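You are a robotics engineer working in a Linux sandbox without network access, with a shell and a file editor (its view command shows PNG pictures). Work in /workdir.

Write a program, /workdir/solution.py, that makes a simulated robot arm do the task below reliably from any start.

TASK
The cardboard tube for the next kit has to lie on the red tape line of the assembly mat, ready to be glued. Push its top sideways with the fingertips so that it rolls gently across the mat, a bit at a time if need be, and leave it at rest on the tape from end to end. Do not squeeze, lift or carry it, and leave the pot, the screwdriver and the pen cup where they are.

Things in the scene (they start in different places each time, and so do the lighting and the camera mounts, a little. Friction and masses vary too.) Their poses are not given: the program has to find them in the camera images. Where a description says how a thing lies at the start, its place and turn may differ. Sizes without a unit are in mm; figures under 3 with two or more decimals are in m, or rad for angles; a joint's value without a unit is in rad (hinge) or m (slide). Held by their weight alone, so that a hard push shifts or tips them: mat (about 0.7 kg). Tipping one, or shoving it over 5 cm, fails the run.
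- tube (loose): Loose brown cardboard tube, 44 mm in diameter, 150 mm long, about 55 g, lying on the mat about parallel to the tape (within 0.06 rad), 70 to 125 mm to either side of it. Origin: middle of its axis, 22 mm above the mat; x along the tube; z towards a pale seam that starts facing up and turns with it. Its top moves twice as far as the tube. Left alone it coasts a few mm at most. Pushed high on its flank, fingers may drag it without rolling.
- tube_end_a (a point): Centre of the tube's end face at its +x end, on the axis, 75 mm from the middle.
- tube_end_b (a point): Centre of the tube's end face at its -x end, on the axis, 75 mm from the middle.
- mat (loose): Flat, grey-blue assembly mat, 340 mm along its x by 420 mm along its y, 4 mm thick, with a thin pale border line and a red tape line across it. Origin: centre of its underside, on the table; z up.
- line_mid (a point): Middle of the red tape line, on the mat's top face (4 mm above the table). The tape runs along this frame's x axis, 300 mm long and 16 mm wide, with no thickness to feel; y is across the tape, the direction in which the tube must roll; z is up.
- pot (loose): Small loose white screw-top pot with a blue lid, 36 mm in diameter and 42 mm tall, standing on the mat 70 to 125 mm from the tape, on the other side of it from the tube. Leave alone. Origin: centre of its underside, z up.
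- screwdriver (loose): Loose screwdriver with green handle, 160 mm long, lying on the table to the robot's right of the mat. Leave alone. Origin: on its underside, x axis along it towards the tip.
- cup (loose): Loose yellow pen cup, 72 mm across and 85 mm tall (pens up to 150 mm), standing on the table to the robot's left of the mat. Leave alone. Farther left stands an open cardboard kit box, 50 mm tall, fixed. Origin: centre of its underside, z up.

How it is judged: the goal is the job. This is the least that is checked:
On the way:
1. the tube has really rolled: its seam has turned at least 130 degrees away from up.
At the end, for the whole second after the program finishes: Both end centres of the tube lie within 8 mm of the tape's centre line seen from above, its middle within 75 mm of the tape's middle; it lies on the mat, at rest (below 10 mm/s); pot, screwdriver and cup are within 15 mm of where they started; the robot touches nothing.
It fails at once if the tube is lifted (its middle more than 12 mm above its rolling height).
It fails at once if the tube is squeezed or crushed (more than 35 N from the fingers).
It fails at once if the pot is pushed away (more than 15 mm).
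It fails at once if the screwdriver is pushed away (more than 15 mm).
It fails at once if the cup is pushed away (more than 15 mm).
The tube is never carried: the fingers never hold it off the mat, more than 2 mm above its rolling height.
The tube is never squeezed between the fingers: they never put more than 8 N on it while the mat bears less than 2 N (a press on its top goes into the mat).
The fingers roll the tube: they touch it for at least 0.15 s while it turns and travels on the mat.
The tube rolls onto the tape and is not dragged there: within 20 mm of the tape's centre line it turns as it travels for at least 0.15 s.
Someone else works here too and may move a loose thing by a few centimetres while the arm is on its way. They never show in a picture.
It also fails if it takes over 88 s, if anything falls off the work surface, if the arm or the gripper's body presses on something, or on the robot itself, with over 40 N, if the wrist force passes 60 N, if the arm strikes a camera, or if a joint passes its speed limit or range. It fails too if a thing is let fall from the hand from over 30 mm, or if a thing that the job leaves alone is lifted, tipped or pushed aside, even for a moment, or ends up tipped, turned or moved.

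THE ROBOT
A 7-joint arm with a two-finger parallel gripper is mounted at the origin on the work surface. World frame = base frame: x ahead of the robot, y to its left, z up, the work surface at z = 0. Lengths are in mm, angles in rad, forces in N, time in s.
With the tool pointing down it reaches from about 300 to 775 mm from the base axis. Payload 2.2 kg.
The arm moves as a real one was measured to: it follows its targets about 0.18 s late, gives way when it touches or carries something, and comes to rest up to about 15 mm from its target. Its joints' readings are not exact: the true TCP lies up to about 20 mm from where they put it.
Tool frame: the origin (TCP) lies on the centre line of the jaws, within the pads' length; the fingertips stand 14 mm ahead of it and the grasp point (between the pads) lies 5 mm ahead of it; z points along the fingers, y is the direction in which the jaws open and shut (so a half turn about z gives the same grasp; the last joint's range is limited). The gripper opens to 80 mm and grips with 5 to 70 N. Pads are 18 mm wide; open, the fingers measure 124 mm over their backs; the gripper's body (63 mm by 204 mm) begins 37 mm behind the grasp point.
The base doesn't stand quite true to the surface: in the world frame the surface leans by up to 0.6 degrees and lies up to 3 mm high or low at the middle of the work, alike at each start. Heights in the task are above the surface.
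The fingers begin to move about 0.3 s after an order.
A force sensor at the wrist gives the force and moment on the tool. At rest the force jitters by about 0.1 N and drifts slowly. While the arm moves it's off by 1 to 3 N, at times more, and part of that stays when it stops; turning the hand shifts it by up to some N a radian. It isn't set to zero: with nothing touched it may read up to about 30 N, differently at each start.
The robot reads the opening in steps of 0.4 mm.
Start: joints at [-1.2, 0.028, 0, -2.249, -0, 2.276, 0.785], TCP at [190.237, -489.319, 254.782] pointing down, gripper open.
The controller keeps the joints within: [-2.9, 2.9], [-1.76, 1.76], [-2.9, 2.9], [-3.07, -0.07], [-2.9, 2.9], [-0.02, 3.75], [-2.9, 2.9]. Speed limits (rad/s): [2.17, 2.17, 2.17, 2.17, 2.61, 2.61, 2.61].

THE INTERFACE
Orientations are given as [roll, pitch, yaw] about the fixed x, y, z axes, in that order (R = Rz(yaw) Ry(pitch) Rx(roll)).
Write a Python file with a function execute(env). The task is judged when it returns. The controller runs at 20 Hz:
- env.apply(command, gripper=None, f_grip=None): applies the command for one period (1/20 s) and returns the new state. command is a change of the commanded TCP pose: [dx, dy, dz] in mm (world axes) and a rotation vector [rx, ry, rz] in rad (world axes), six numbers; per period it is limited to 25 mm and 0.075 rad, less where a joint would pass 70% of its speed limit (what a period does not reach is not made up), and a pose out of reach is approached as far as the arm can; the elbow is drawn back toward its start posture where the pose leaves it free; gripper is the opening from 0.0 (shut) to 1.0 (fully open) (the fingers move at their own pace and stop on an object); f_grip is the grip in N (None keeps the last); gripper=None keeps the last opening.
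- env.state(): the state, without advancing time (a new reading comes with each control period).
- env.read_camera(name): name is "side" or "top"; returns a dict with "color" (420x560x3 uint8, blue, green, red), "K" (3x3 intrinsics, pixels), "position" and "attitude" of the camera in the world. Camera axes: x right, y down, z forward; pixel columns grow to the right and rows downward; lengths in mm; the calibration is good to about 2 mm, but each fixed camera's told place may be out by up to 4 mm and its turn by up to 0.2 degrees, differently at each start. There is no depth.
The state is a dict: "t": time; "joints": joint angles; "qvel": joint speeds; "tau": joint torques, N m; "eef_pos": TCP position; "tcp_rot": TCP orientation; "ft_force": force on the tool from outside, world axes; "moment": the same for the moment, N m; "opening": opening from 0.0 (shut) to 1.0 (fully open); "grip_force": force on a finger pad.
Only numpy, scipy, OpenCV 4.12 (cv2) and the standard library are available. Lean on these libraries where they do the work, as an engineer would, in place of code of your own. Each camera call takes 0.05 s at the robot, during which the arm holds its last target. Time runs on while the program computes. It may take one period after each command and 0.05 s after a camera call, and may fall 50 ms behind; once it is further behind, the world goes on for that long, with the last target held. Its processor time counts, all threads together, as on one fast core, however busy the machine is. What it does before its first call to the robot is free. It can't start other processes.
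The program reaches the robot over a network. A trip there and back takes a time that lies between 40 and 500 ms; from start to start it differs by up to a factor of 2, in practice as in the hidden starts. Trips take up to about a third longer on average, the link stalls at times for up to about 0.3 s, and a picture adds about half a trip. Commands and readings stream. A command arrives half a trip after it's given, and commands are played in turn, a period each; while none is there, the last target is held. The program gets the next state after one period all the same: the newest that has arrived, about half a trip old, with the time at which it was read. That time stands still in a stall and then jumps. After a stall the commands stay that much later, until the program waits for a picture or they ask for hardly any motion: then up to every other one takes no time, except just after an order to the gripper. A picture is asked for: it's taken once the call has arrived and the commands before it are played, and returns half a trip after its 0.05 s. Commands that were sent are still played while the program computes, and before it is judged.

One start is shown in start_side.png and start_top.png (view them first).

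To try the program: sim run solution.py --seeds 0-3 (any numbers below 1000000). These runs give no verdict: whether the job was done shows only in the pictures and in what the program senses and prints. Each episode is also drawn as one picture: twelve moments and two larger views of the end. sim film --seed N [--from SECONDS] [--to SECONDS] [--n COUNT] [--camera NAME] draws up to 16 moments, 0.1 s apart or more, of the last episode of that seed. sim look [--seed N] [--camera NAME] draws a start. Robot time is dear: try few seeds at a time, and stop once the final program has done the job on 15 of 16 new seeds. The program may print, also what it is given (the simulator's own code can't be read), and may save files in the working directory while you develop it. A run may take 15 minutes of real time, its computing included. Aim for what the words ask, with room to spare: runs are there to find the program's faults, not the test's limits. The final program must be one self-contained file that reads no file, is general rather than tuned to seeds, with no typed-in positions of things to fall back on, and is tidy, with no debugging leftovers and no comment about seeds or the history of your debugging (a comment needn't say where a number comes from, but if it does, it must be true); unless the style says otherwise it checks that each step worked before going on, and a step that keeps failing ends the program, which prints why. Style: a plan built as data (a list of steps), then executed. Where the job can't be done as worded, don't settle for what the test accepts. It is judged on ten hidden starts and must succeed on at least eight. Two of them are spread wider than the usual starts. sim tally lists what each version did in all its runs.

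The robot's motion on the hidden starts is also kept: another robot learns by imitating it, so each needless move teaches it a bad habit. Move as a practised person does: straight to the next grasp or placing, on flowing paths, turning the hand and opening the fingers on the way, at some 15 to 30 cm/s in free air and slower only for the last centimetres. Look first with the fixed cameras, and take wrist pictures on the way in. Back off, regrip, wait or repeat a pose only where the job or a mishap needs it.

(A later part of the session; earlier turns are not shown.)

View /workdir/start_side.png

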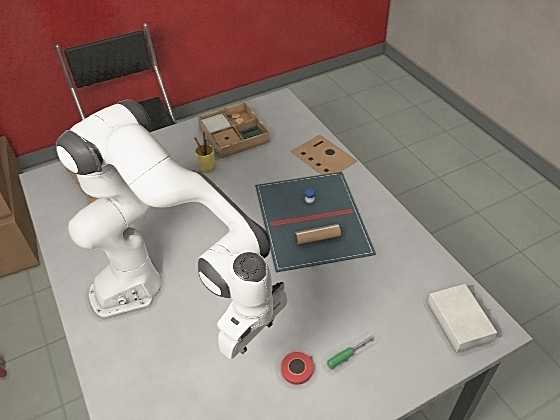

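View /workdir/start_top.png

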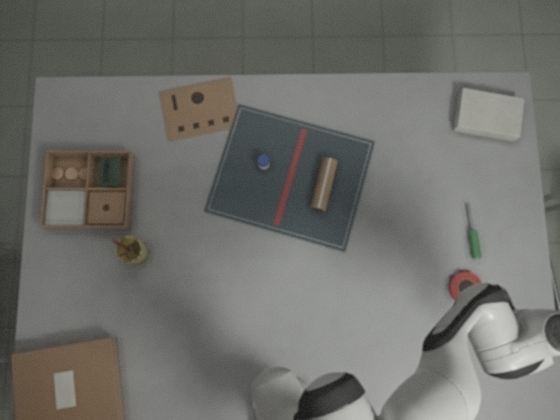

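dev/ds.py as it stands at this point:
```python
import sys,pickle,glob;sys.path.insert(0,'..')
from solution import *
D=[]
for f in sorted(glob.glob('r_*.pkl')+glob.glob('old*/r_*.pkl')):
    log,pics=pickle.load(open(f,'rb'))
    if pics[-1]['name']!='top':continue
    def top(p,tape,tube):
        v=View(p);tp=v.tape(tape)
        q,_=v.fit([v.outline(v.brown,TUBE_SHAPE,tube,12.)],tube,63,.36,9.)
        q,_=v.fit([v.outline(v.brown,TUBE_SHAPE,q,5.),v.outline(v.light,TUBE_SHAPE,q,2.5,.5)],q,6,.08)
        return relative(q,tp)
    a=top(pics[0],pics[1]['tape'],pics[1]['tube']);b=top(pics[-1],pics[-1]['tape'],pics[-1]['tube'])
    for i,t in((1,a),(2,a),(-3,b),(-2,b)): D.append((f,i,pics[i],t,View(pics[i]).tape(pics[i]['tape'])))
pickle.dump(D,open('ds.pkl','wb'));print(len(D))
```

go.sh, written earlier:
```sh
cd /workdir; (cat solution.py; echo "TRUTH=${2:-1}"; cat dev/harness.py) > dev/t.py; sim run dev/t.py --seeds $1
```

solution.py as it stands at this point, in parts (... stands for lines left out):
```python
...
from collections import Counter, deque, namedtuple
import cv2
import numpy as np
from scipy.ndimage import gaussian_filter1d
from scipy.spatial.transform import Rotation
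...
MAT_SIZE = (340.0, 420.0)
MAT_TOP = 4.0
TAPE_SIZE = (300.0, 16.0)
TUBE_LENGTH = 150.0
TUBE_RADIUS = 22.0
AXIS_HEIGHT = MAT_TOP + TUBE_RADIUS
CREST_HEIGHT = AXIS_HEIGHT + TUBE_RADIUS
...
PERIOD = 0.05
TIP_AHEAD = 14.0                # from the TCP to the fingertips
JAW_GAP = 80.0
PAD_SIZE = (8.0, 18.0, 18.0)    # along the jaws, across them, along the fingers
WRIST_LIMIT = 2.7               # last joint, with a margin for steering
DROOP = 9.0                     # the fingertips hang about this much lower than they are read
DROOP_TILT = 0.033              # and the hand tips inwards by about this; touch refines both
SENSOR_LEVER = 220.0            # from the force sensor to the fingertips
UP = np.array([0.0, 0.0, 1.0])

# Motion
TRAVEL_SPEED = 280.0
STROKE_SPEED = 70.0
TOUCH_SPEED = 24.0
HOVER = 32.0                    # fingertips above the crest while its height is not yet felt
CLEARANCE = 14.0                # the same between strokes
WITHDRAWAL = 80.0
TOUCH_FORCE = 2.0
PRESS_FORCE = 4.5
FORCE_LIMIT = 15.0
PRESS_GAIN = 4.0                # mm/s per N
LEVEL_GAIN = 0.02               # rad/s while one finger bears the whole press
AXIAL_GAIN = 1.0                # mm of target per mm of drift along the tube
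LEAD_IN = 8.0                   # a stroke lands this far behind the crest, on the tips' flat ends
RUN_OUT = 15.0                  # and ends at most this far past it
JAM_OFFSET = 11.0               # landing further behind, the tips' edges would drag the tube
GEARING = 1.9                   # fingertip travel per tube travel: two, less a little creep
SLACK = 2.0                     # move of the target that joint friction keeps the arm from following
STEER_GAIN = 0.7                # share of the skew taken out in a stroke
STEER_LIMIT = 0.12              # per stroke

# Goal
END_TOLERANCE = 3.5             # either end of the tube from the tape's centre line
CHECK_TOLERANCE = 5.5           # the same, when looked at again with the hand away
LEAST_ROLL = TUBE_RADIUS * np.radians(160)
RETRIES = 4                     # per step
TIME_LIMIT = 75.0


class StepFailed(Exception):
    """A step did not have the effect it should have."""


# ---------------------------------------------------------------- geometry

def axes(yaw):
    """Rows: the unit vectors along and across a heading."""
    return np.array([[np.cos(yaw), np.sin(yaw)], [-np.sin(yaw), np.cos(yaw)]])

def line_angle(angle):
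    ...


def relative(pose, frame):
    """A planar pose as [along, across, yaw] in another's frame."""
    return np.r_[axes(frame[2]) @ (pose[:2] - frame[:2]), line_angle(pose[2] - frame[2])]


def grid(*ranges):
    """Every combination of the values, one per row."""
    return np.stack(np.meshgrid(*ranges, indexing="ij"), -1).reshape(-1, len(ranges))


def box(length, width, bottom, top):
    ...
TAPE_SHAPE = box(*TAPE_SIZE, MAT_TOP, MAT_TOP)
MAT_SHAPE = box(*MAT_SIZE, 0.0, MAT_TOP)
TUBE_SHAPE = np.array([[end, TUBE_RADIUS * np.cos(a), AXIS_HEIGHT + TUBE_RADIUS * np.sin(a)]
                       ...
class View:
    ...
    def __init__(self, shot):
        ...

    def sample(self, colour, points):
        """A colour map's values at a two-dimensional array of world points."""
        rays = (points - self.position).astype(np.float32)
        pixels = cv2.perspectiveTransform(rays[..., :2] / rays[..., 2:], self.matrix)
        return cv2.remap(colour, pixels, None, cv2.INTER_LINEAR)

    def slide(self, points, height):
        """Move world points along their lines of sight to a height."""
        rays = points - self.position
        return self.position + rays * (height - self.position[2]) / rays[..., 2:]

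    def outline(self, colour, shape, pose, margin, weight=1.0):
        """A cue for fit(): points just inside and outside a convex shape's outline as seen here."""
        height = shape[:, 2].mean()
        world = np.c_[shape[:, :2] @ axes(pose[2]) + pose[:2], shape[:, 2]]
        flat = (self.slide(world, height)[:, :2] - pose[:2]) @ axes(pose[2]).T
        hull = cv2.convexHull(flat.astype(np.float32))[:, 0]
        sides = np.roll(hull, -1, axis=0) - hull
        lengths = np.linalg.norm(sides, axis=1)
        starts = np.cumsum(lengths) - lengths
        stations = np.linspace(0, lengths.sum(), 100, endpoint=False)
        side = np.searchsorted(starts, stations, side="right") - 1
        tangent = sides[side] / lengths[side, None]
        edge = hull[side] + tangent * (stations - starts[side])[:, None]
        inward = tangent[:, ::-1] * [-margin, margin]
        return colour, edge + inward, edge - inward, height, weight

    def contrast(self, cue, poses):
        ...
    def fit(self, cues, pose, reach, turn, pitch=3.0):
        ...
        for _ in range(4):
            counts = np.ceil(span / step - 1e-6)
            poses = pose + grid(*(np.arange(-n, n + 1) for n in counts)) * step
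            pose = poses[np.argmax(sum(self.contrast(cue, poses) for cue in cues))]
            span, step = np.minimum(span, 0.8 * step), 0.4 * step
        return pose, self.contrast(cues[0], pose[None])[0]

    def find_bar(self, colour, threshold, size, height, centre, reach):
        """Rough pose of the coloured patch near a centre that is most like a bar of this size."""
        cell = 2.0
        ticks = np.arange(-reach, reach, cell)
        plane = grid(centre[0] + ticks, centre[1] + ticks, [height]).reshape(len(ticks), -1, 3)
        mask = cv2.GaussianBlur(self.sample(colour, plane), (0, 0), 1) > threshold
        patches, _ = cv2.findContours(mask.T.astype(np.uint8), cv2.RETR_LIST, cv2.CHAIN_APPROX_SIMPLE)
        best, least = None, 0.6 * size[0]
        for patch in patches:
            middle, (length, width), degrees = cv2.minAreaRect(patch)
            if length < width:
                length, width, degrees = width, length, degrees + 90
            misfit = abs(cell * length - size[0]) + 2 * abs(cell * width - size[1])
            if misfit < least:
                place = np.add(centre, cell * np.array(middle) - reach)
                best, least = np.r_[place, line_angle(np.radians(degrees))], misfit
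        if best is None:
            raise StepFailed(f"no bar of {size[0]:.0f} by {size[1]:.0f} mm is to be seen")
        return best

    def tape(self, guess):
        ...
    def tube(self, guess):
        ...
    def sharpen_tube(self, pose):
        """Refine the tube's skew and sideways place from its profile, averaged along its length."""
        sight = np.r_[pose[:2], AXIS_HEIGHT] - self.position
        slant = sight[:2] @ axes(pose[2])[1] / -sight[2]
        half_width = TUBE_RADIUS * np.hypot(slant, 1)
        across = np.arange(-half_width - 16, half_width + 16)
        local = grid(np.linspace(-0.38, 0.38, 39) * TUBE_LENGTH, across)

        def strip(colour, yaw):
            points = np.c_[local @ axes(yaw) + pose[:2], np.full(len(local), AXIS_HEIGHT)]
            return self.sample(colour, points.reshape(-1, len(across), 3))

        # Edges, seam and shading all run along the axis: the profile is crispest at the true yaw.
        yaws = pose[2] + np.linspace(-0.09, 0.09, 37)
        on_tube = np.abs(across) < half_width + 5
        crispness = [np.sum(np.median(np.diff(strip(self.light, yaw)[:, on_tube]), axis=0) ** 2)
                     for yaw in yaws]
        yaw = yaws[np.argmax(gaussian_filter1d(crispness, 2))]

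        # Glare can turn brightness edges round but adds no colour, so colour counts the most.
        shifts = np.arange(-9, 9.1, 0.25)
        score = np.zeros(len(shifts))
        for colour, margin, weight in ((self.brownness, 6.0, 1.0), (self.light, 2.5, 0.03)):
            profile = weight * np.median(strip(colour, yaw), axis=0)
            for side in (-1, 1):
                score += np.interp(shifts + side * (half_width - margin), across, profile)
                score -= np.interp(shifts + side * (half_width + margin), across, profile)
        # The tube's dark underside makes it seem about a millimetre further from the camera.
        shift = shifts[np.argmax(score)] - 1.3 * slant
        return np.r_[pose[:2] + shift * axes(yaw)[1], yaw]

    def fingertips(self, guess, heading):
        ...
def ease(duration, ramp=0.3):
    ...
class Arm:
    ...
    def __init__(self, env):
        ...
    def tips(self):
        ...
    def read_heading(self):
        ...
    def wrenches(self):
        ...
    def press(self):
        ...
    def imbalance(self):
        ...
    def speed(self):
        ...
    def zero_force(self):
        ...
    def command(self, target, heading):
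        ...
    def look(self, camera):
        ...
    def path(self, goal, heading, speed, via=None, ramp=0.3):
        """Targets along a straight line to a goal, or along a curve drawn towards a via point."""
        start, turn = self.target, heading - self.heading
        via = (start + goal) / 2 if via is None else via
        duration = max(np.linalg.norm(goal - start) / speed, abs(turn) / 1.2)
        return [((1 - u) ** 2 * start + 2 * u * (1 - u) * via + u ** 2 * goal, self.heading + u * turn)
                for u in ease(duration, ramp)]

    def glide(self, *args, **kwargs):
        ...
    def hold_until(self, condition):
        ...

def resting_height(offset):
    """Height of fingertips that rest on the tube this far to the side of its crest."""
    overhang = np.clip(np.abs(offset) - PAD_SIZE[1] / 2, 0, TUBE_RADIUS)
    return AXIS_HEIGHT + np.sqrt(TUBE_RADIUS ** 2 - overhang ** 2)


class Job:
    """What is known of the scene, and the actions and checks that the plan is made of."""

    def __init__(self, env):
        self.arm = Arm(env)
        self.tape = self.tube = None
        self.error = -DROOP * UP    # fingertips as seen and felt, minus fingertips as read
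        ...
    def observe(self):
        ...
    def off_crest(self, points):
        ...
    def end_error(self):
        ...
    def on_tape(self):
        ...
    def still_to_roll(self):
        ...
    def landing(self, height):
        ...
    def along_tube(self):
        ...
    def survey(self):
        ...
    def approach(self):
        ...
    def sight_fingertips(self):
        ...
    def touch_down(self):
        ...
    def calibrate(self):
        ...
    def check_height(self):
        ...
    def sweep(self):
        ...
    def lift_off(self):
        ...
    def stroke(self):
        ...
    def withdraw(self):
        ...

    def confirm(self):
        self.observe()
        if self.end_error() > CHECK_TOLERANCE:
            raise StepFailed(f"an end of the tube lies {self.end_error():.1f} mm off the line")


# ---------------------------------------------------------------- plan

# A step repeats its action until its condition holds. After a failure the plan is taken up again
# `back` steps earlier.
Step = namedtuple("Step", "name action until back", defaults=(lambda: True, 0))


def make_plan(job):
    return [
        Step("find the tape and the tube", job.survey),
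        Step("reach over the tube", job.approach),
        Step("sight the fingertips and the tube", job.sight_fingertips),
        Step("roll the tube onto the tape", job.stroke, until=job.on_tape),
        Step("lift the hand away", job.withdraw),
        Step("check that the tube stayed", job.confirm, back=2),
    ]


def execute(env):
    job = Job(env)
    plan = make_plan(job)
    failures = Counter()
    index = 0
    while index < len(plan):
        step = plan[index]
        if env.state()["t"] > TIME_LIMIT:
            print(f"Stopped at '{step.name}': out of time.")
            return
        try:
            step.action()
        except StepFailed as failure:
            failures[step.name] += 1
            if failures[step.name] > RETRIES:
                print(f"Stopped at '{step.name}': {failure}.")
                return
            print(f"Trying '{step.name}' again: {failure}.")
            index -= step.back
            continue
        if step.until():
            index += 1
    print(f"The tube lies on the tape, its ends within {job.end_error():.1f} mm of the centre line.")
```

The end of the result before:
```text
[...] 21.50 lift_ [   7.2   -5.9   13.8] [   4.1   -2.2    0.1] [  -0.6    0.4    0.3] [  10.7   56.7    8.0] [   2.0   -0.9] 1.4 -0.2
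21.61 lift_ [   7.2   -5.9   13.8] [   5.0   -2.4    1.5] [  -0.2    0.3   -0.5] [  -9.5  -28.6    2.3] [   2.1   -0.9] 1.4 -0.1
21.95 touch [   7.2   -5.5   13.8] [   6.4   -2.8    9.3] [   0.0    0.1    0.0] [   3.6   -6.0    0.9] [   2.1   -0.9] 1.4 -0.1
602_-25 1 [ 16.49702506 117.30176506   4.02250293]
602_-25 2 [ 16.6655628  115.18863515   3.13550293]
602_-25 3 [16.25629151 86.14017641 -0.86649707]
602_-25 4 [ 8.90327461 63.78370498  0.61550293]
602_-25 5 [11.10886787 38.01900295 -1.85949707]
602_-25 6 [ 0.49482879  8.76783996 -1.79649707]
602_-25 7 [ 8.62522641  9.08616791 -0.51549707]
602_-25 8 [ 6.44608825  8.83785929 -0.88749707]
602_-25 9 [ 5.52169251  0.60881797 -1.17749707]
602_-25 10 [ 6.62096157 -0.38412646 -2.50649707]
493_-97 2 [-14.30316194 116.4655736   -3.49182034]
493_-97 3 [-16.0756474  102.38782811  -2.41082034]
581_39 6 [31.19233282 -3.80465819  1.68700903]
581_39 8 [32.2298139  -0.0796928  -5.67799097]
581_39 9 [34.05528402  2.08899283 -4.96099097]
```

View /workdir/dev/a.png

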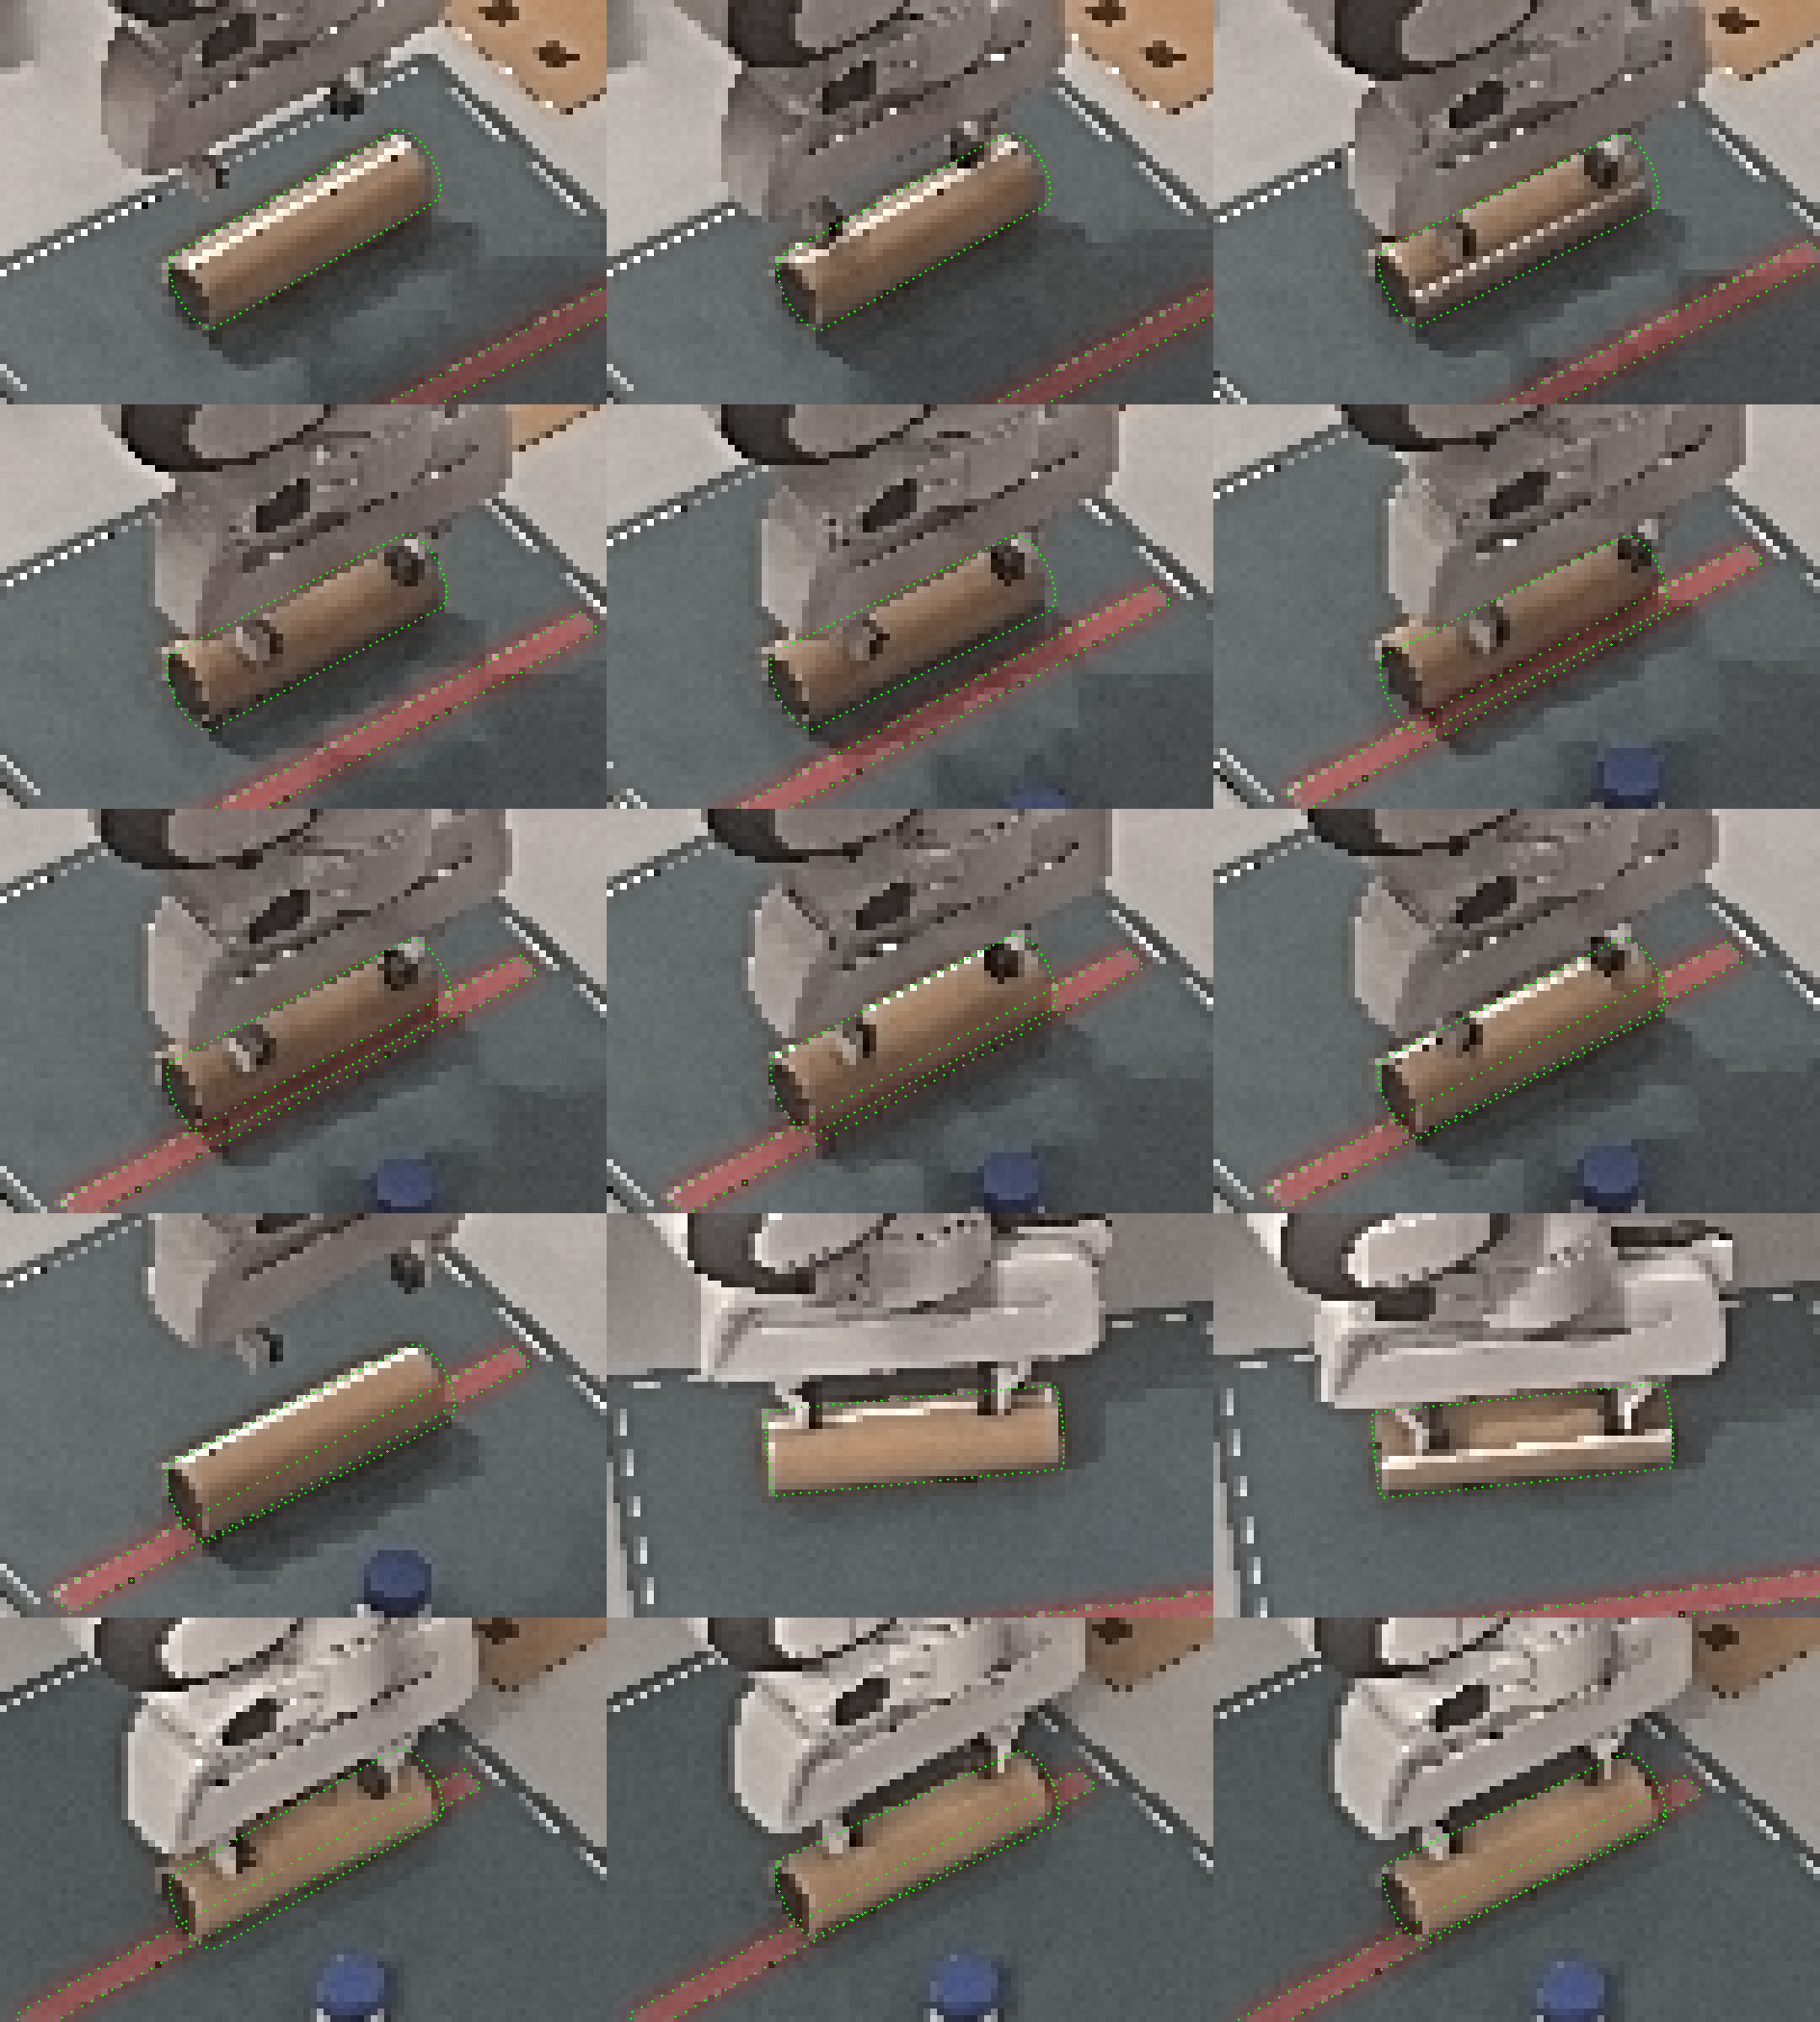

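```bash
cd /workdir/dev; mv r_543_15.pkl bad10.pkl; python3 ds.py; cat > ev2.py <<'E'
import sys,pickle,glob;sys.path.insert(0,'..')
from solution import *
np.set_printoptions(linewidth=250,formatter={'float':'{:4.1f}'.format})
R={};Y=[]
for f,i,p,t,tp in sorted(pickle.load(open('ds.pkl','rb')),key=lambda d:-d[1]):
    if i not in(1,-2):continue
    v=View(p);g=np.r_[tp[:2]+t[:2]@axes(tp[2]),tp[2]+t[2]];e=v.tube(g)
    if abs(relative(e,g)[:2]).max()>12:print('moved',f);continue
    Y.append(relative(e,g)[2]*75);g[2]=e[2]
    A=axes(g[2]);d=np.r_[g[:2],26]-v.position;hw=22*np.hypot(d[:2]@A[1],d[2])/abs(d[2]);ys=np.arange(-50,50.1,1)
    P=grid(np.arange(-57,58,3.),ys)@A+g[:2];P=np.c_[P,np.full(len(P),26)].reshape(-1,len(ys),3)
    C=np.median(v.sample(v.brownness,P),0);L=np.median(v.sample(v.light,P),0);S=np.arange(-9,9.1,.25)
    E=lambda q,s,m:np.interp(S+s*(hw-m),ys,q)-np.interp(S+s*(hw+m),ys,q)
    c=E(C,1,6)+E(C,-1,6);l=E(L,1,2.5)+E(L,-1,2.5);cn=c/c.max()
    for k,s in dict(cnear=E(C,-1,6),cfar=E(C,1,6),lnear=E(L,-1,2.5),lfar=E(L,1,2.5),c=c,l=l,c03=c+.03*l,c1=c+.1*l,c2=c+.2*l,cn2=cn+.2*l,cn4=cn+.4*l).items():R.setdefault(k,[]).append(S[np.argmax(s)])
for k,e in R.items():e=np.array(e);print('%6s %4.1f sd %.1f'%(k,e.mean(),e.std()),e)
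print('yaw',np.mean(Y),np.std(Y),np.array(Y))
E
python3 ev2.py
```

```text
56
 cnear  3.5 sd 2.1 [ 5.0  4.0  1.5  5.0  3.8  4.0  4.0  2.5  4.8  3.8  3.2  3.5  2.8  3.5  2.8  4.5 -0.8  5.8  2.5  2.0  7.8 -2.2  0.2  5.5  4.0  3.8  7.0  3.0]
  cfar -0.9 sd 3.6 [-1.2 -9.0  2.8  3.0 -9.0 -0.2  3.0  2.8  2.2 -5.8  0.8 -7.5 -0.5  2.5  0.2 -3.8 -1.5  0.5 -0.5  1.0  0.0 -1.8  1.8  3.5  0.0 -1.8  0.8 -7.0]
 lnear  2.2 sd 1.9 [ 2.5  4.5  0.0  5.5  1.5  2.8  4.5  0.0  0.2  3.2  4.8  2.0  3.0  1.0  3.2  3.2 -2.2  5.2  1.0  1.5  1.5  2.2  1.5  4.0  0.5  3.2 -0.5  0.5]
  lfar -1.6 sd 3.2 [ 0.2 -4.5 -7.0  1.5 -4.5  0.2 -3.5 -6.8 -0.2 -2.2 -2.8 -4.0 -1.0 -1.0  3.8  0.8 -8.8  0.8  0.0  0.8  0.8 -9.0  1.5  2.0  0.5 -0.2 -0.5 -0.5]
     c  1.8 sd 1.6 [ 1.8  2.0  3.2  3.0  2.2  3.2  4.0  2.5  4.2  2.2  2.5  0.5  1.5  2.5  0.8 -0.2 -1.2  1.5  1.5  1.0  3.0 -2.2  1.8  4.2  2.2  2.2  2.2 -2.0]
     l  0.7 sd 1.8 [ 1.2  1.5 -4.0  2.5  1.2  1.5  1.5 -3.0  0.2  1.8  2.2 -1.0  1.0  0.0  3.2  1.2 -4.2  1.0  1.0  1.5  1.5  2.2  1.5  3.0  0.5  1.5 -0.5  0.2]
   c03  1.5 sd 1.3 [ 1.2  2.0  1.5  3.0  1.8  2.5  3.0  2.5  2.2  1.8  2.2  0.5  1.5  2.5  2.2  0.8 -1.5  1.2  1.0  1.0  2.2 -1.8  1.8  3.8  2.0  1.2  1.0 -1.2]
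    c1  1.3 sd 1.3 [ 1.2  2.0  1.5  3.0  1.8  1.8  3.0  2.5  1.2  1.8  2.2 -1.0  1.2  0.0  2.8  1.0 -1.5  1.2  1.0  1.0  1.8 -1.5  1.8  3.8  1.5  1.5  0.8 -1.0]
    c2  1.2 sd 1.1 [ 1.2  2.0  1.2  3.0  1.2  1.8  2.5  1.5  0.8  1.8  2.2 -1.0  1.0  0.0  2.8  1.2 -2.0  1.2  1.0  1.0  1.5  0.2  1.5  3.5  1.2  1.5  0.5 -0.5]
   cn2  1.5 sd 1.2 [ 1.2  2.0  1.5  3.0  1.8  2.2  3.0  2.5  2.2  1.8  2.2  0.5  1.5  2.5  2.2  0.8 -1.5  1.2  1.0  1.0  2.0 -1.8  1.8  3.8  1.5  1.5  1.0 -1.0]
   cn4  1.3 sd 1.2 [ 1.2  2.0  1.5  3.0  1.8  2.0  3.0  2.5  1.8  1.8  2.2  0.0  1.5  0.0  2.8  1.0 -1.5  1.2  1.0  1.0  1.5 -1.8  1.8  3.5  1.5  1.5  1.0 -1.0]
yaw 0.32978571428571335 0.6734457957370583 [ 0.4  0.9  0.1 -0.2  0.2  0.4  0.9  0.4  0.9 -0.6  0.4 -0.1 -0.6  1.5  0.9  0.4 -0.6 -0.6  1.3  0.8  0.5 -0.6  0.1  0.5  1.1 -1.0  0.6  1.5]
```

```bash
cd /workdir; python3 - <<'E'
s=open('solution.py').read()
def rep(a,b):
    global s
    assert s.count(a)==1,a
    s=s.replace(a,b)
def block(a,b,new):
    global s
    i=s.index(a);s=s[:i]+new+(s[s.index(b,i):] if b else '')
block("# Motion","class StepFailed",'''# Motion
TRAVEL_SPEED = 280.0
SWING_SPEED = 150.0
STROKE_SPEED = 70.0
TOUCH_SPEED = 24.0
TURN_SPEED = 1.2
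HOVER = 32.0                    # fingertips above the crest while its height is not yet felt
CLEARANCE = 16.0                # the same between strokes
WITHDRAWAL = 70.0               # the same at the end
TOUCH_FORCE = 2.0
PRESS_FORCE = 4.5
FORCE_LIMIT = 18.0
PRESS_GAIN = 4.0                # mm/s per N
LEAST_DEPTH = 7.0               # of the target below the fingertips, so that they keep touching
LEVEL_GAIN = 0.015              # rad/s while one finger bears the whole press
AXIAL_GAIN = 1.0                # mm of target per mm of drift along the tube
LEAD_IN = 8.0                   # a stroke lands this far behind the crest, on the tips' flat ends
RUN_OUT = 14.0                  # and ends about this far past it
JAM_OFFSET = 11.5               # landing further behind, the tips' edges would drag the tube
GEARING = 1.9                   # fingertip travel per tube travel: two, less a little creep
SHORT_STROKE = 10.0             # tube travel kept back for the last stroke
STEER_LIMIT = 0.12              # per stroke

# Goal
END_TOLERANCE = 4.5             # either end of the tube from the tape's centre line
LEAST_ROLL = TUBE_RADIUS * np.radians(155)
SURPRISE = (15.0, 8.0, 0.08)    # a tube this far from where it was expected has gone its own way
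RETRIES = 4                     # per step
TIME_LIMIT = 75.0


''')
rep('UP = np.array','''SLACK = 2.0                     # joint friction leaves the hand about this far behind its target
WRIST_SLACK = 0.02              # and the last joint this far behind its own
UP = np.array''')
rep('''def grid(*ranges):''','''def to_world(points, frame):
    """Points given as [along, across] in a planar pose's frame."""
    return points @ axes(frame[2]) + frame[:2]


def grid(*ranges):''')
rep("shape[:, :2] @ axes(pose[2]) + pose[:2]","to_world(shape[:, :2], pose)")
rep('''    def slide(self''','''    def rectify(self, colour, frame, along, across, height):
        """A colour map on a level grid in a planar frame: rows along it, columns across it."""
        flat = to_world(grid(along, across), frame).reshape(len(along), len(across), 2)
        return self.sample(colour, np.dstack([flat, np.full(flat.shape[:2], height)]))

    def slide(self''')
block("    def find_bar","        patches, _ =",'''    def find_bar(self, colour, threshold, size, height, frame, area):
        """Rough pose of the coloured patch in an area that is most like a bar of this size."""
        cell, corner = 2.0, -np.array(area) / 2
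        plane = self.rectify(colour, frame, *(np.arange(c, -c, cell) for c in corner), height)
        mask = cv2.GaussianBlur(plane, (0, 0), 1) > threshold
''')
block("                place = np.add(centre","        if best is None",'''                place = to_world(corner + cell * np.array(middle), frame)
                best, least = np.r_[place, line_angle(frame[2] + np.radians(degrees))], misfit
''')
block("        local = grid(np.linspace(-0.38","        # Edges, seam",'''        along = np.linspace(-0.38, 0.38, 39) * TUBE_LENGTH

        def strip(colour, yaw):
            return self.rectify(colour, np.r_[pose[:2], yaw], along, across, AXIS_HEIGHT)

''')
rep("2.5, 0.03)","2.5, 0.15)")
rep("# Glare can turn brightness edges round but adds no colour, so colour counts the most.","# Brightness edges are sharp but glare can reverse them; colour edges are soft but sure.")
rep("abs(turn) / 1.2","abs(turn) / TURN_SPEED")
block("class Job:","# ---------------------------------------------------------------- plan",'''def bearing(point):
    return np.arctan2(point[1], point[0])


def stops_from(across):
    """Places across the tape to roll to, in turn; more than one only for a tube very near it."""
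    if abs(across) >= LEAST_ROLL:
        return [0.0]
    roll = np.copysign(LEAST_ROLL, across)
    clear_of_pot = abs(across - roll) < 15
    return [across - roll if clear_of_pot else across + roll, 0.0]


class Job:
    """What is known of the scene, and the actions and checks that the plan is made of."""

    def __init__(self, env):
        self.arm = Arm(env)
        self.tape = self.tube = None
        self.error = -DROOP * UP    # fingertips as seen and felt, minus fingertips as read
        self.felt = False           # whether a touch has settled that error
        self.stops = None           # fixed by the first stroke
        self.arrived = False        # whether the latest stroke was to end on the tape
        self.far_side = None        # the side of the tube, 1 or -1, away from the side camera

    # Measurements

    def observe(self, trust):
        """Look from the side. A tube near where it was expected is put between the two places."""
        view = self.arm.look("side")
        expected = relative(self.tube, self.tape)
        tape = view.tape(self.tape)
        change = relative(view.tube(self.tube), tape) - expected
        as_expected = np.all(np.abs(change) < SURPRISE)
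        pose = expected + (trust if as_expected else 1) * change
        self.tape, self.tube = tape, np.r_[to_world(pose[:2], tape), tape[2] + pose[2]]
        self.far_side = -np.sign(self.off_crest(view.position))
        return view, as_expected

    def off_crest(self, point):
        return (point[:2] - self.tube[:2]) @ axes(self.tube[2])[1]

    def still_to_roll(self):
        across = relative(self.tube, self.tape)[1]
        return (self.stops or stops_from(across))[0] - across

    def over_tube(self, offset, height):
        """Arm target that puts the fingertips to the side of the crest and above it."""
        return np.r_[to_world(np.array([0, offset]), self.tube), CREST_HEIGHT + height] - self.error

    def landing(self, height):
        """Arm target at a height above the place where the next stroke is to begin."""
        lead = LEAD_IN if self.felt else 0.7 * LEAD_IN
        return self.over_tube(-np.clip(self.still_to_roll() / 2, -lead, lead), height)

    def along_tube(self):
        """The nearest heading that puts the jaws in line with the tube."""
        return self.arm.heading + line_angle(self.tube[2] - self.arm.heading)

    # Parts of a stroke

    def touch_down(self):
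        """Curve down behind the crest and lower the fingertips until they rest on the tube."""
        arm = self.arm
        arm.zero_force()
        goal = self.landing(2.0 if self.felt else 14.0)
        floor = self.landing(-22.0 if self.felt else -34.0)[2]
        arm.glide(goal, self.along_tube(), SWING_SPEED, via=np.r_[goal[:2], arm.target[2]], ramp=0.25)
        while arm.press < (TOUCH_FORCE if arm.speed < TOUCH_SPEED / 2 else PRESS_FORCE):
            if arm.target[2] < floor:
                arm.hold_until(lambda: arm.press > TOUCH_FORCE)
                if arm.press > TOUCH_FORCE:
                    break
                raise StepFailed("the fingertips did not meet the tube")
            link_stalled = np.isinf(arm.speed)
            arm.command(arm.target - (0 if link_stalled else TOUCH_SPEED * PERIOD) * UP, arm.heading)
        arm.command(arm.target + SLACK * UP, arm.heading)

    def calibrate(self):
        """The touching fingertips are where their line of sight meets the tube."""
        arm = self.arm
        view, as_expected = self.observe(trust=0.0)
        if not as_expected:
            raise StepFailed("the tube moved while the hand came down")
        seen = view.fingertips(arm.tips + self.error, line_angle(arm.heading))
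        for height in np.arange(CREST_HEIGHT, CREST_HEIGHT - 12, -0.2):
            point = view.slide(seen, height)
            if height < resting_height(self.off_crest(point)) + 0.2:
                self.error, self.felt = point - arm.tips, True
                return
        raise StepFailed("the fingertips came down beside the tube")

    def check_height(self):
        excess = (self.arm.tips + self.error)[2] - CREST_HEIGHT
        if abs(excess) > 3.5:
            self.felt = False
            raise StepFailed("the fingertips did not land at the height of the tube's crest")
        self.error = self.error - excess / 2 * UP

    def sweep(self):
        """Roll and steer the tube under a light press that both fingertips share."""
        arm = self.arm
        way, start = self.still_to_roll(), arm.tips
        sense, distance = np.sign(way), abs(way)
        past_crest = sense * self.off_crest(start + self.error)
        if not -JAM_OFFSET < past_crest < RUN_OUT:
            raise StepFailed("the fingertips landed too far from the tube's crest")
        self.stops = self.stops or stops_from(relative(self.tube, self.tape)[1])

        room = (RUN_OUT - past_crest) / (GEARING - 1)
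        reaches_stop = distance < room + 1
        travel = distance if reaches_stop else min(room, max(distance - SHORT_STROKE, distance / 2))
        steer = -np.clip(relative(self.tube, self.tape)[2], -STEER_LIMIT, STEER_LIMIT)
        along, across = np.c_[axes(self.tube[2] + steer / 2), [0, 0]]
        goal = np.r_[start[:2], arm.target[2]] + sense * (GEARING * travel + SLACK) * across
        wrist_turn = steer - (bearing(goal) - bearing(start))
        end_heading = arm.read_heading + steer + np.clip(wrist_turn, -WRIST_SLACK, WRIST_SLACK)

        for target, heading in arm.path(goal, end_heading, STROKE_SPEED):
            if arm.press > FORCE_LIMIT:
                raise StepFailed("the fingertips press too hard")
            yielded = arm.target[2] + PRESS_GAIN * (arm.press - PRESS_FORCE) * PERIOD
            target[2] = min(yielded, start[2] - LEAST_DEPTH)
            target -= AXIAL_GAIN * ((arm.tips - start) @ along) * along
            arm.level += LEVEL_GAIN * arm.imbalance * PERIOD
            arm.command(target, heading)
        self.tube = self.tube + np.r_[sense * travel * across[:2], steer]

        if reaches_stop:
            arm.hold_until(lambda: (goal - arm.tips) @ across * sense < 3 * SLACK)
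            self.arrived = len(self.stops) == 1
            self.stops = self.stops[-1:]

    def rise(self, height):
        arm = self.arm
        goal = np.r_[arm.target[:2], self.over_tube(0, height)[2]]
        arm.glide(goal, arm.heading, SWING_SPEED, ramp=0.25)

    def lift_off(self):
        """Leave the tube; a hand that would hide it from the camera swings back over it at once."""
        arm = self.arm
        height = CLEARANCE if self.felt else HOVER

        def beyond_crest():
            return self.far_side * self.off_crest(arm.tips + self.error) > 0

        self.rise(height)
        arm.hold_until(lambda: (arm.tips + self.error)[2] > CREST_HEIGHT and arm.press < TOUCH_FORCE)
        if not beyond_crest():
            arm.glide(self.over_tube(self.far_side * LEAD_IN, height), self.along_tube(),
                      SWING_SPEED, ramp=0.25)
        arm.hold_until(lambda: beyond_crest() and arm.tips[2] > arm.target[2] - CLEARANCE + 2)

    # Steps of the plan

    def survey(self):
        view = self.arm.look("top")
        mid_picture = view.slide(view.position + view.matrix[2], 0.0)
        self.tape = view.tape(view.find_bar(view.red, 0.3, TAPE_SIZE, MAT_TOP, mid_picture, (1000, 1000)))
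        self.tube = view.tube(view.find_bar(view.brown, 0.12, (TUBE_LENGTH, 2 * TUBE_RADIUS),
                                            AXIS_HEIGHT, self.tape, np.subtract(MAT_SIZE, 30)))

    def approach(self):
        """Sweep in over the tube, turning the hand the short way if the last joint allows."""
        arm, heading = self.arm, self.along_tube()
        joints = arm.states[-1]["joints"]
        base_turn = max(bearing(self.tube), bearing(self.tape)) - joints[0]
        if joints[6] + base_turn - (heading - arm.heading) > WRIST_LIMIT:
            heading += np.pi
        goal = self.landing(HOVER)
        arm.glide(goal, heading, TRAVEL_SPEED, via=(arm.target + goal) / 2 + 50 * UP, ramp=0.8)

    def sight_fingertips(self):
        arm = self.arm
        arm.hold_until(lambda: arm.speed < 40)
        view, _ = self.observe(trust=0.4)
        self.error = view.fingertips(arm.tips + self.error, line_angle(arm.heading)) - arm.tips

    def stroke(self):
        """Land and roll; unless that reaches the tape, lift off and see how the tube went."""
        self.arrived = False
        try:
            self.touch_down()
            if self.felt:
                self.check_height()
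            else:
                self.calibrate()
            self.sweep()
        except StepFailed:
            self.lift_off()
            self.observe(trust=1.0)
            raise
        if not self.arrived:
            self.lift_off()
            _, as_expected = self.observe(trust=0.65)
            if not as_expected:
                raise StepFailed("the tube did not follow the fingertips")

    def withdraw(self):
        self.rise(WITHDRAWAL)

    def confirm(self):
        self.arm.hold_until(lambda: (self.arm.tips + self.error)[2] > CREST_HEIGHT + HOVER)
        self.observe(trust=0.85)
        _, across, skew = relative(self.tube, self.tape)
        miss = abs(across) + abs(np.sin(skew)) * TUBE_LENGTH / 2
        if miss > END_TOLERANCE:
            raise StepFailed(f"an end of the tube lies {miss:.1f} mm off the centre line")
        print(f"The tube lies on the tape, its ends within {miss:.1f} mm of the centre line.")


''')
rep("until=job.on_tape","until=lambda: job.arrived")
rep("check that the tube stayed","check that the tube lies on the tape")
block('    print(f"The tube lies on the tape, its ends within {job',None,'')
open('solution.py','w').write(s)
E
mkdir -p dev/old3; mv dev/r_*.pkl dev/old3/
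bash dev/go.sh 8-11; bash dev/go.sh 14-15; cd dev; python3 a1.py | grep -v '^ *\['
```

```text
seed 8: ran (25.46 s, 0.58 s of it while the program computed)
  peaks (forces smoothed over 0.04 s; joint_speed as a share of its limit): {'wrist_N': 8.72, 'joint_speed': 0.35}
  printed:
      6.4 land off 4.2 dz 0.0 err [-11.9  -2.8  -7.7] lvl 1.9 tube [21.3 88.5 -1.3]
      9.5 land off 7.2 dz 0.3 err [-11.9  -2.8  -7.9] lvl 2.1 tube [24.5 69.3 -0.6]
      13.2 land off 6.9 dz 0.2 err [-11.9  -2.8  -8.2] lvl 2.2 tube [27.2 47.1  0. ]
      16.5 land off 6.2 dz 0.3 err [-11.9  -2.8  -8.4] lvl 2.2 tube [27.5 27.3  1.5]
      19.5 land off 6.8 dz 0.2 err [-11.9  -2.8  -8.6] lvl 2.3 tube [28.1 11.6  1.3]
    The tube lies on the tape, its ends within 2.4 mm of the centre line.
    end 21.5 side [28.3  0.7 -1.6] tape [581.3  39.3  10.2] q7 2.26
    TOP TRUTH [25.2  0.8 -1.5] end err 2.3
    log 581_39
seed 9: ran (28.55 s, 0.65 s of it while the program computed)
  peaks (forces smoothed over 0.04 s; joint_speed as a share of its limit): {'wrist_N': 7.62, 'joint_speed': 0.31}
  printed:
      5.9 land off 5.9 dz 0.0 err [-14.8  11.7  -8.1] lvl 1.9 tube [ 13.9 116.7   4. ]
      9.2 land off 8.3 dz 0.3 err [-14.8  11.7  -8.4] lvl 2.1 tube [15.9 94.4  0.1]
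      12.8 land off 8.4 dz 0.2 err [-14.8  11.7  -8.6] lvl 2.3 tube [15.8 70.5 -0.3]
      16.2 land off 7.1 dz 0.3 err [-14.8  11.7  -8.9] lvl 2.3 tube [14.7 47.4 -0.9]
      19.5 land off 7.6 dz 0.3 err [-14.8  11.7  -9.2] lvl 2.8 tube [13.2 25.5  0.5]
      22.5 land off 6.6 dz 0.2 err [-14.8  11.7  -9.4] lvl 2.1 tube [10.8 11.5  1.1]
    The tube lies on the tape, its ends within 2.7 mm of the centre line.
    end 24.4 side [ 8.7  1.8 -0.9] tape [602.8 -25.4   9.8] q7 2.13
    TOP TRUTH [ 6.   2.3 -2.1] end err 4.4
    log 602_-25
seed 10: ran (24.12 s, 0.63 s of it while the program computed)
  peaks (forces smoothed over 0.04 s; joint_speed as a share of its limit): {'wrist_N': 9.06, 'joint_speed': 0.39}
  printed:
      6.1 land off -8.4 dz 0.0 err [-12.6  12.9  -7. ] lvl 1.9 tube [ -3.  -86.4   3.2]
      9.0 land off -6.2 dz 0.3 err [-12.6  12.9  -7.3] lvl 2.0 tube [ -5.3 -61.7   0.4]
      12.1 land off -5.6 dz 0.1 err [-12.6  12.9  -7.4] lvl 2.4 tube [ -8.  -41.5  -1.2]
      15.1 land off -6.2 dz 0.3 err [-12.6  12.9  -7.7] lvl 1.8 tube [-11.1 -22.    0.4]
    Trying 'check that the tube lies on the tape' again: an end of the tube lies 5.4 mm off the centre line.
      18.6 land off 0.6 dz -0.1 err [-12.6  12.9  -7.6] lvl 2.1 tube [-12.7  -4.4  -1. ]
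    The tube lies on the tape, its ends within 0.4 mm of the centre line.
    end 20.2 side [-11.7  -0.2  -0.2] tape [542.3  14.8 -11.8] q7 2.61
    TOP TRUTH [-9.9 -0.8 -0.6] end err 1.4
    log 542_14
seed 11: ran (31.47 s, 0.67 s of it while the program computed)
  peaks (forces smoothed over 0.04 s; joint_speed as a share of its limit): {'wrist_N': 11.0, 'joint_speed': 0.46}
  printed:
      5.9 land off 0.8 dz 0.0 err [-7.7  9.2 -6.3] lvl 1.9 tube [-16.5 116.4  -2.7]
      8.9 land off 6.1 dz 0.0 err [-7.7  9.2 -6.4] lvl 2.3 tube [-16.4 105.    0.6]
    Trying 'roll the tube onto the tape' again: the tube did not follow the fingertips.
      12.3 land off 5.8 dz 0.1 err [-7.7  9.2 -6.5] lvl 2.1 tube [-13.8  92.3   0.6]
      15.6 land off 4.4 dz 0.2 err [-7.7  9.2 -6.7] lvl 2.2 tube [-9.9 73.8  0.8]
      19.3 land off 4.2 dz 0.1 err [-7.7  9.2 -6.8] lvl 2.2 tube [-5.1 55.1 -0.3]
      22.6 land off 5.2 dz 0.1 err [-7.7  9.2 -6.9] lvl 2.4 tube [ 0.3 36.8  1.7]
      25.9 land off 4.8 dz 0.1 err [-7.7  9.2 -7. ] lvl 2.4 tube [ 4.5 17.3  0. ]
    The tube lies on the tape, its ends within 3.5 mm of the centre line.
    end 27.9 side [ 9.6  2.7 -0.8] tape [493.5 -97.4 -15.9] q7 2.40
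    TOP TRUTH [11.5  1.2 -1.5] end err 2.7
    log 493_-97
seed 8 drawn, picture: /workdir/pics/film_29_8.png
seed 9 drawn, picture: /workdir/pics/film_29_9.png
seed 10 drawn, picture: /workdir/pics/film_29_10.png
seed 11 drawn, picture: /workdir/pics/film_29_11.png
4 run
seed 14: ran (25.64 s, 0.6 s of it while the program computed)
  peaks (forces smoothed over 0.04 s; joint_speed as a share of its limit): {'wrist_N': 9.84, 'joint_speed': 0.45}
  printed:
      6.0 land off 3.2 dz 0.0 err [-11.1   0.4  -5. ] lvl 1.9 tube [ 8.6 96.8  2.4]
      9.2 land off 6.9 dz 0.3 err [-11.1   0.4  -5.3] lvl 2.0 tube [13.3 77.5 -0.4]
      12.6 land off 7.3 dz 0.3 err [-11.1   0.4  -5.7] lvl 1.9 tube [17.6 55.3  0.7]
      15.9 land off 5.6 dz 0.3 err [-11.1   0.4  -6. ] lvl 2.2 tube [19.5 35.9 -1. ]
    Trying 'roll the tube onto the tape' again: the tube did not follow the fingertips.
      19.4 land off 5.6 dz 0.3 err [-11.1   0.4  -6.3] lvl 1.7 tube [15.6 22.3 -0.1]
    The tube lies on the tape, its ends within 3.5 mm of the centre line.
    end 21.7 side [17.3  2.2  1.3] tape [497.9  57.5  12.7] q7 2.22
    TOP TRUTH [12.8  1.4  0.9] end err 2.3
    log 497_57
seed 15: ran (34.76 s, 0.84 s of it while the program computed)
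  peaks (forces smoothed over 0.04 s; joint_speed as a share of its limit): {'wrist_N': 12.18, 'joint_speed': 0.28}
  printed:
      6.5 land off -1.1 dz 0.0 err [-11.6   2.   -6.3] lvl 1.9 tube [ 3.9 77.  -1. ]
      10.5 land off 5.1 dz 0.3 err [-11.6   2.   -6.6] lvl 2.3 tube [ 8.3 65.   0.2]
    Trying 'roll the tube onto the tape' again: the tube did not follow the fingertips.
      14.3 land off 3.9 dz 0.3 err [-11.6   2.   -6.9] lvl 1.9 tube [12.5 52.9  0.1]
      17.6 land off 4.2 dz 0.1 err [-11.6   2.   -6.9] lvl 2.2 tube [16.9 35.3  0.4]
      21.1 land off 3.1 dz 0.1 err [-11.6   2.   -7. ] lvl 2.2 tube [21.1 17.9 -1.2]
    Trying 'check that the tube lies on the tape' again: an end of the tube lies 6.4 mm off the centre line.
      24.6 land off -2.1 dz 0.3 err [-11.6   2.   -7.2] lvl 2.2 tube [27.   6.  -0.3]
    Trying 'check that the tube lies on the tape' again: an end of the tube lies 5.7 mm off the centre line.
      28.7 land off -2.3 dz -0.0 err [-11.6   2.   -7.2] lvl 2.3 tube [33.2  4.6  1.1]
    The tube lies on the tape, its ends within 4.2 mm of the centre line.
    end 30.7 side [38.   2.7  1.5] tape [510.7 107.7 -15.7] q7 -0.34
    TOP TRUTH [39.5  2.6 -0.3] end err 2.9
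    log 510_107
seed 14 drawn, picture: /workdir/pics/film_31_14.png
seed 15 drawn, picture: /workdir/pics/film_31_15.png
2 run
r_493_-97.pkl
  F [  -0.8   -0.1    6.2] M [  13.6  291.7   -8.7] xc -18 tilt 2.2 hand turn 3.1 hand [  -1.2  -31.1   -5.6] tube [   0.2  -11.3    3.2]
  F [  -1.0    0.1    5.9] M [   4.9  204.5   -2.9] xc 4 tilt 2.2 hand turn -0.2 hand [  -0.9  -42.4   -6.4] tube [   2.5  -12.6   -0.0]
  F [  -1.4   -0.1    7.2] M [  13.8  201.7   -8.7] xc 16 tilt 2.2 hand turn -0.4 hand [   4.2  -40.9   -2.3] tube [   4.0  -18.8    0.2]
  F [  -1.2   -0.1    5.6] M [  12.0  218.4   -0.5] xc 10 tilt 2.1 hand turn -0.8 hand [   4.7  -38.3   -2.3] tube [   0.1  -20.4   -0.8]
  F [  -1.1    0.2    5.4] M [  13.5  226.0   -3.6] xc 2 tilt 2.1 hand turn 0.2 hand [   3.3  -37.8   -1.9] tube [   5.2  -18.6    2.0]
  F [  -0.4    0.3    4.2] M [   6.1  189.0    8.9] xc -26 tilt 2.1 hand turn -1.5 hand [   2.1  -40.0   -1.7] tube [   4.2  -19.6   -1.6]
Traceback (most recent call last):
  File "/workdir/dev/a1.py", line 20, in <module>
    b=max(t for t in td if t<a);e=tags.index('lift_off',a)+4
                                  ~~~~~~~~~~^^^^^^^^^^^^^^
ValueError: 'lift_off' is not in list
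```

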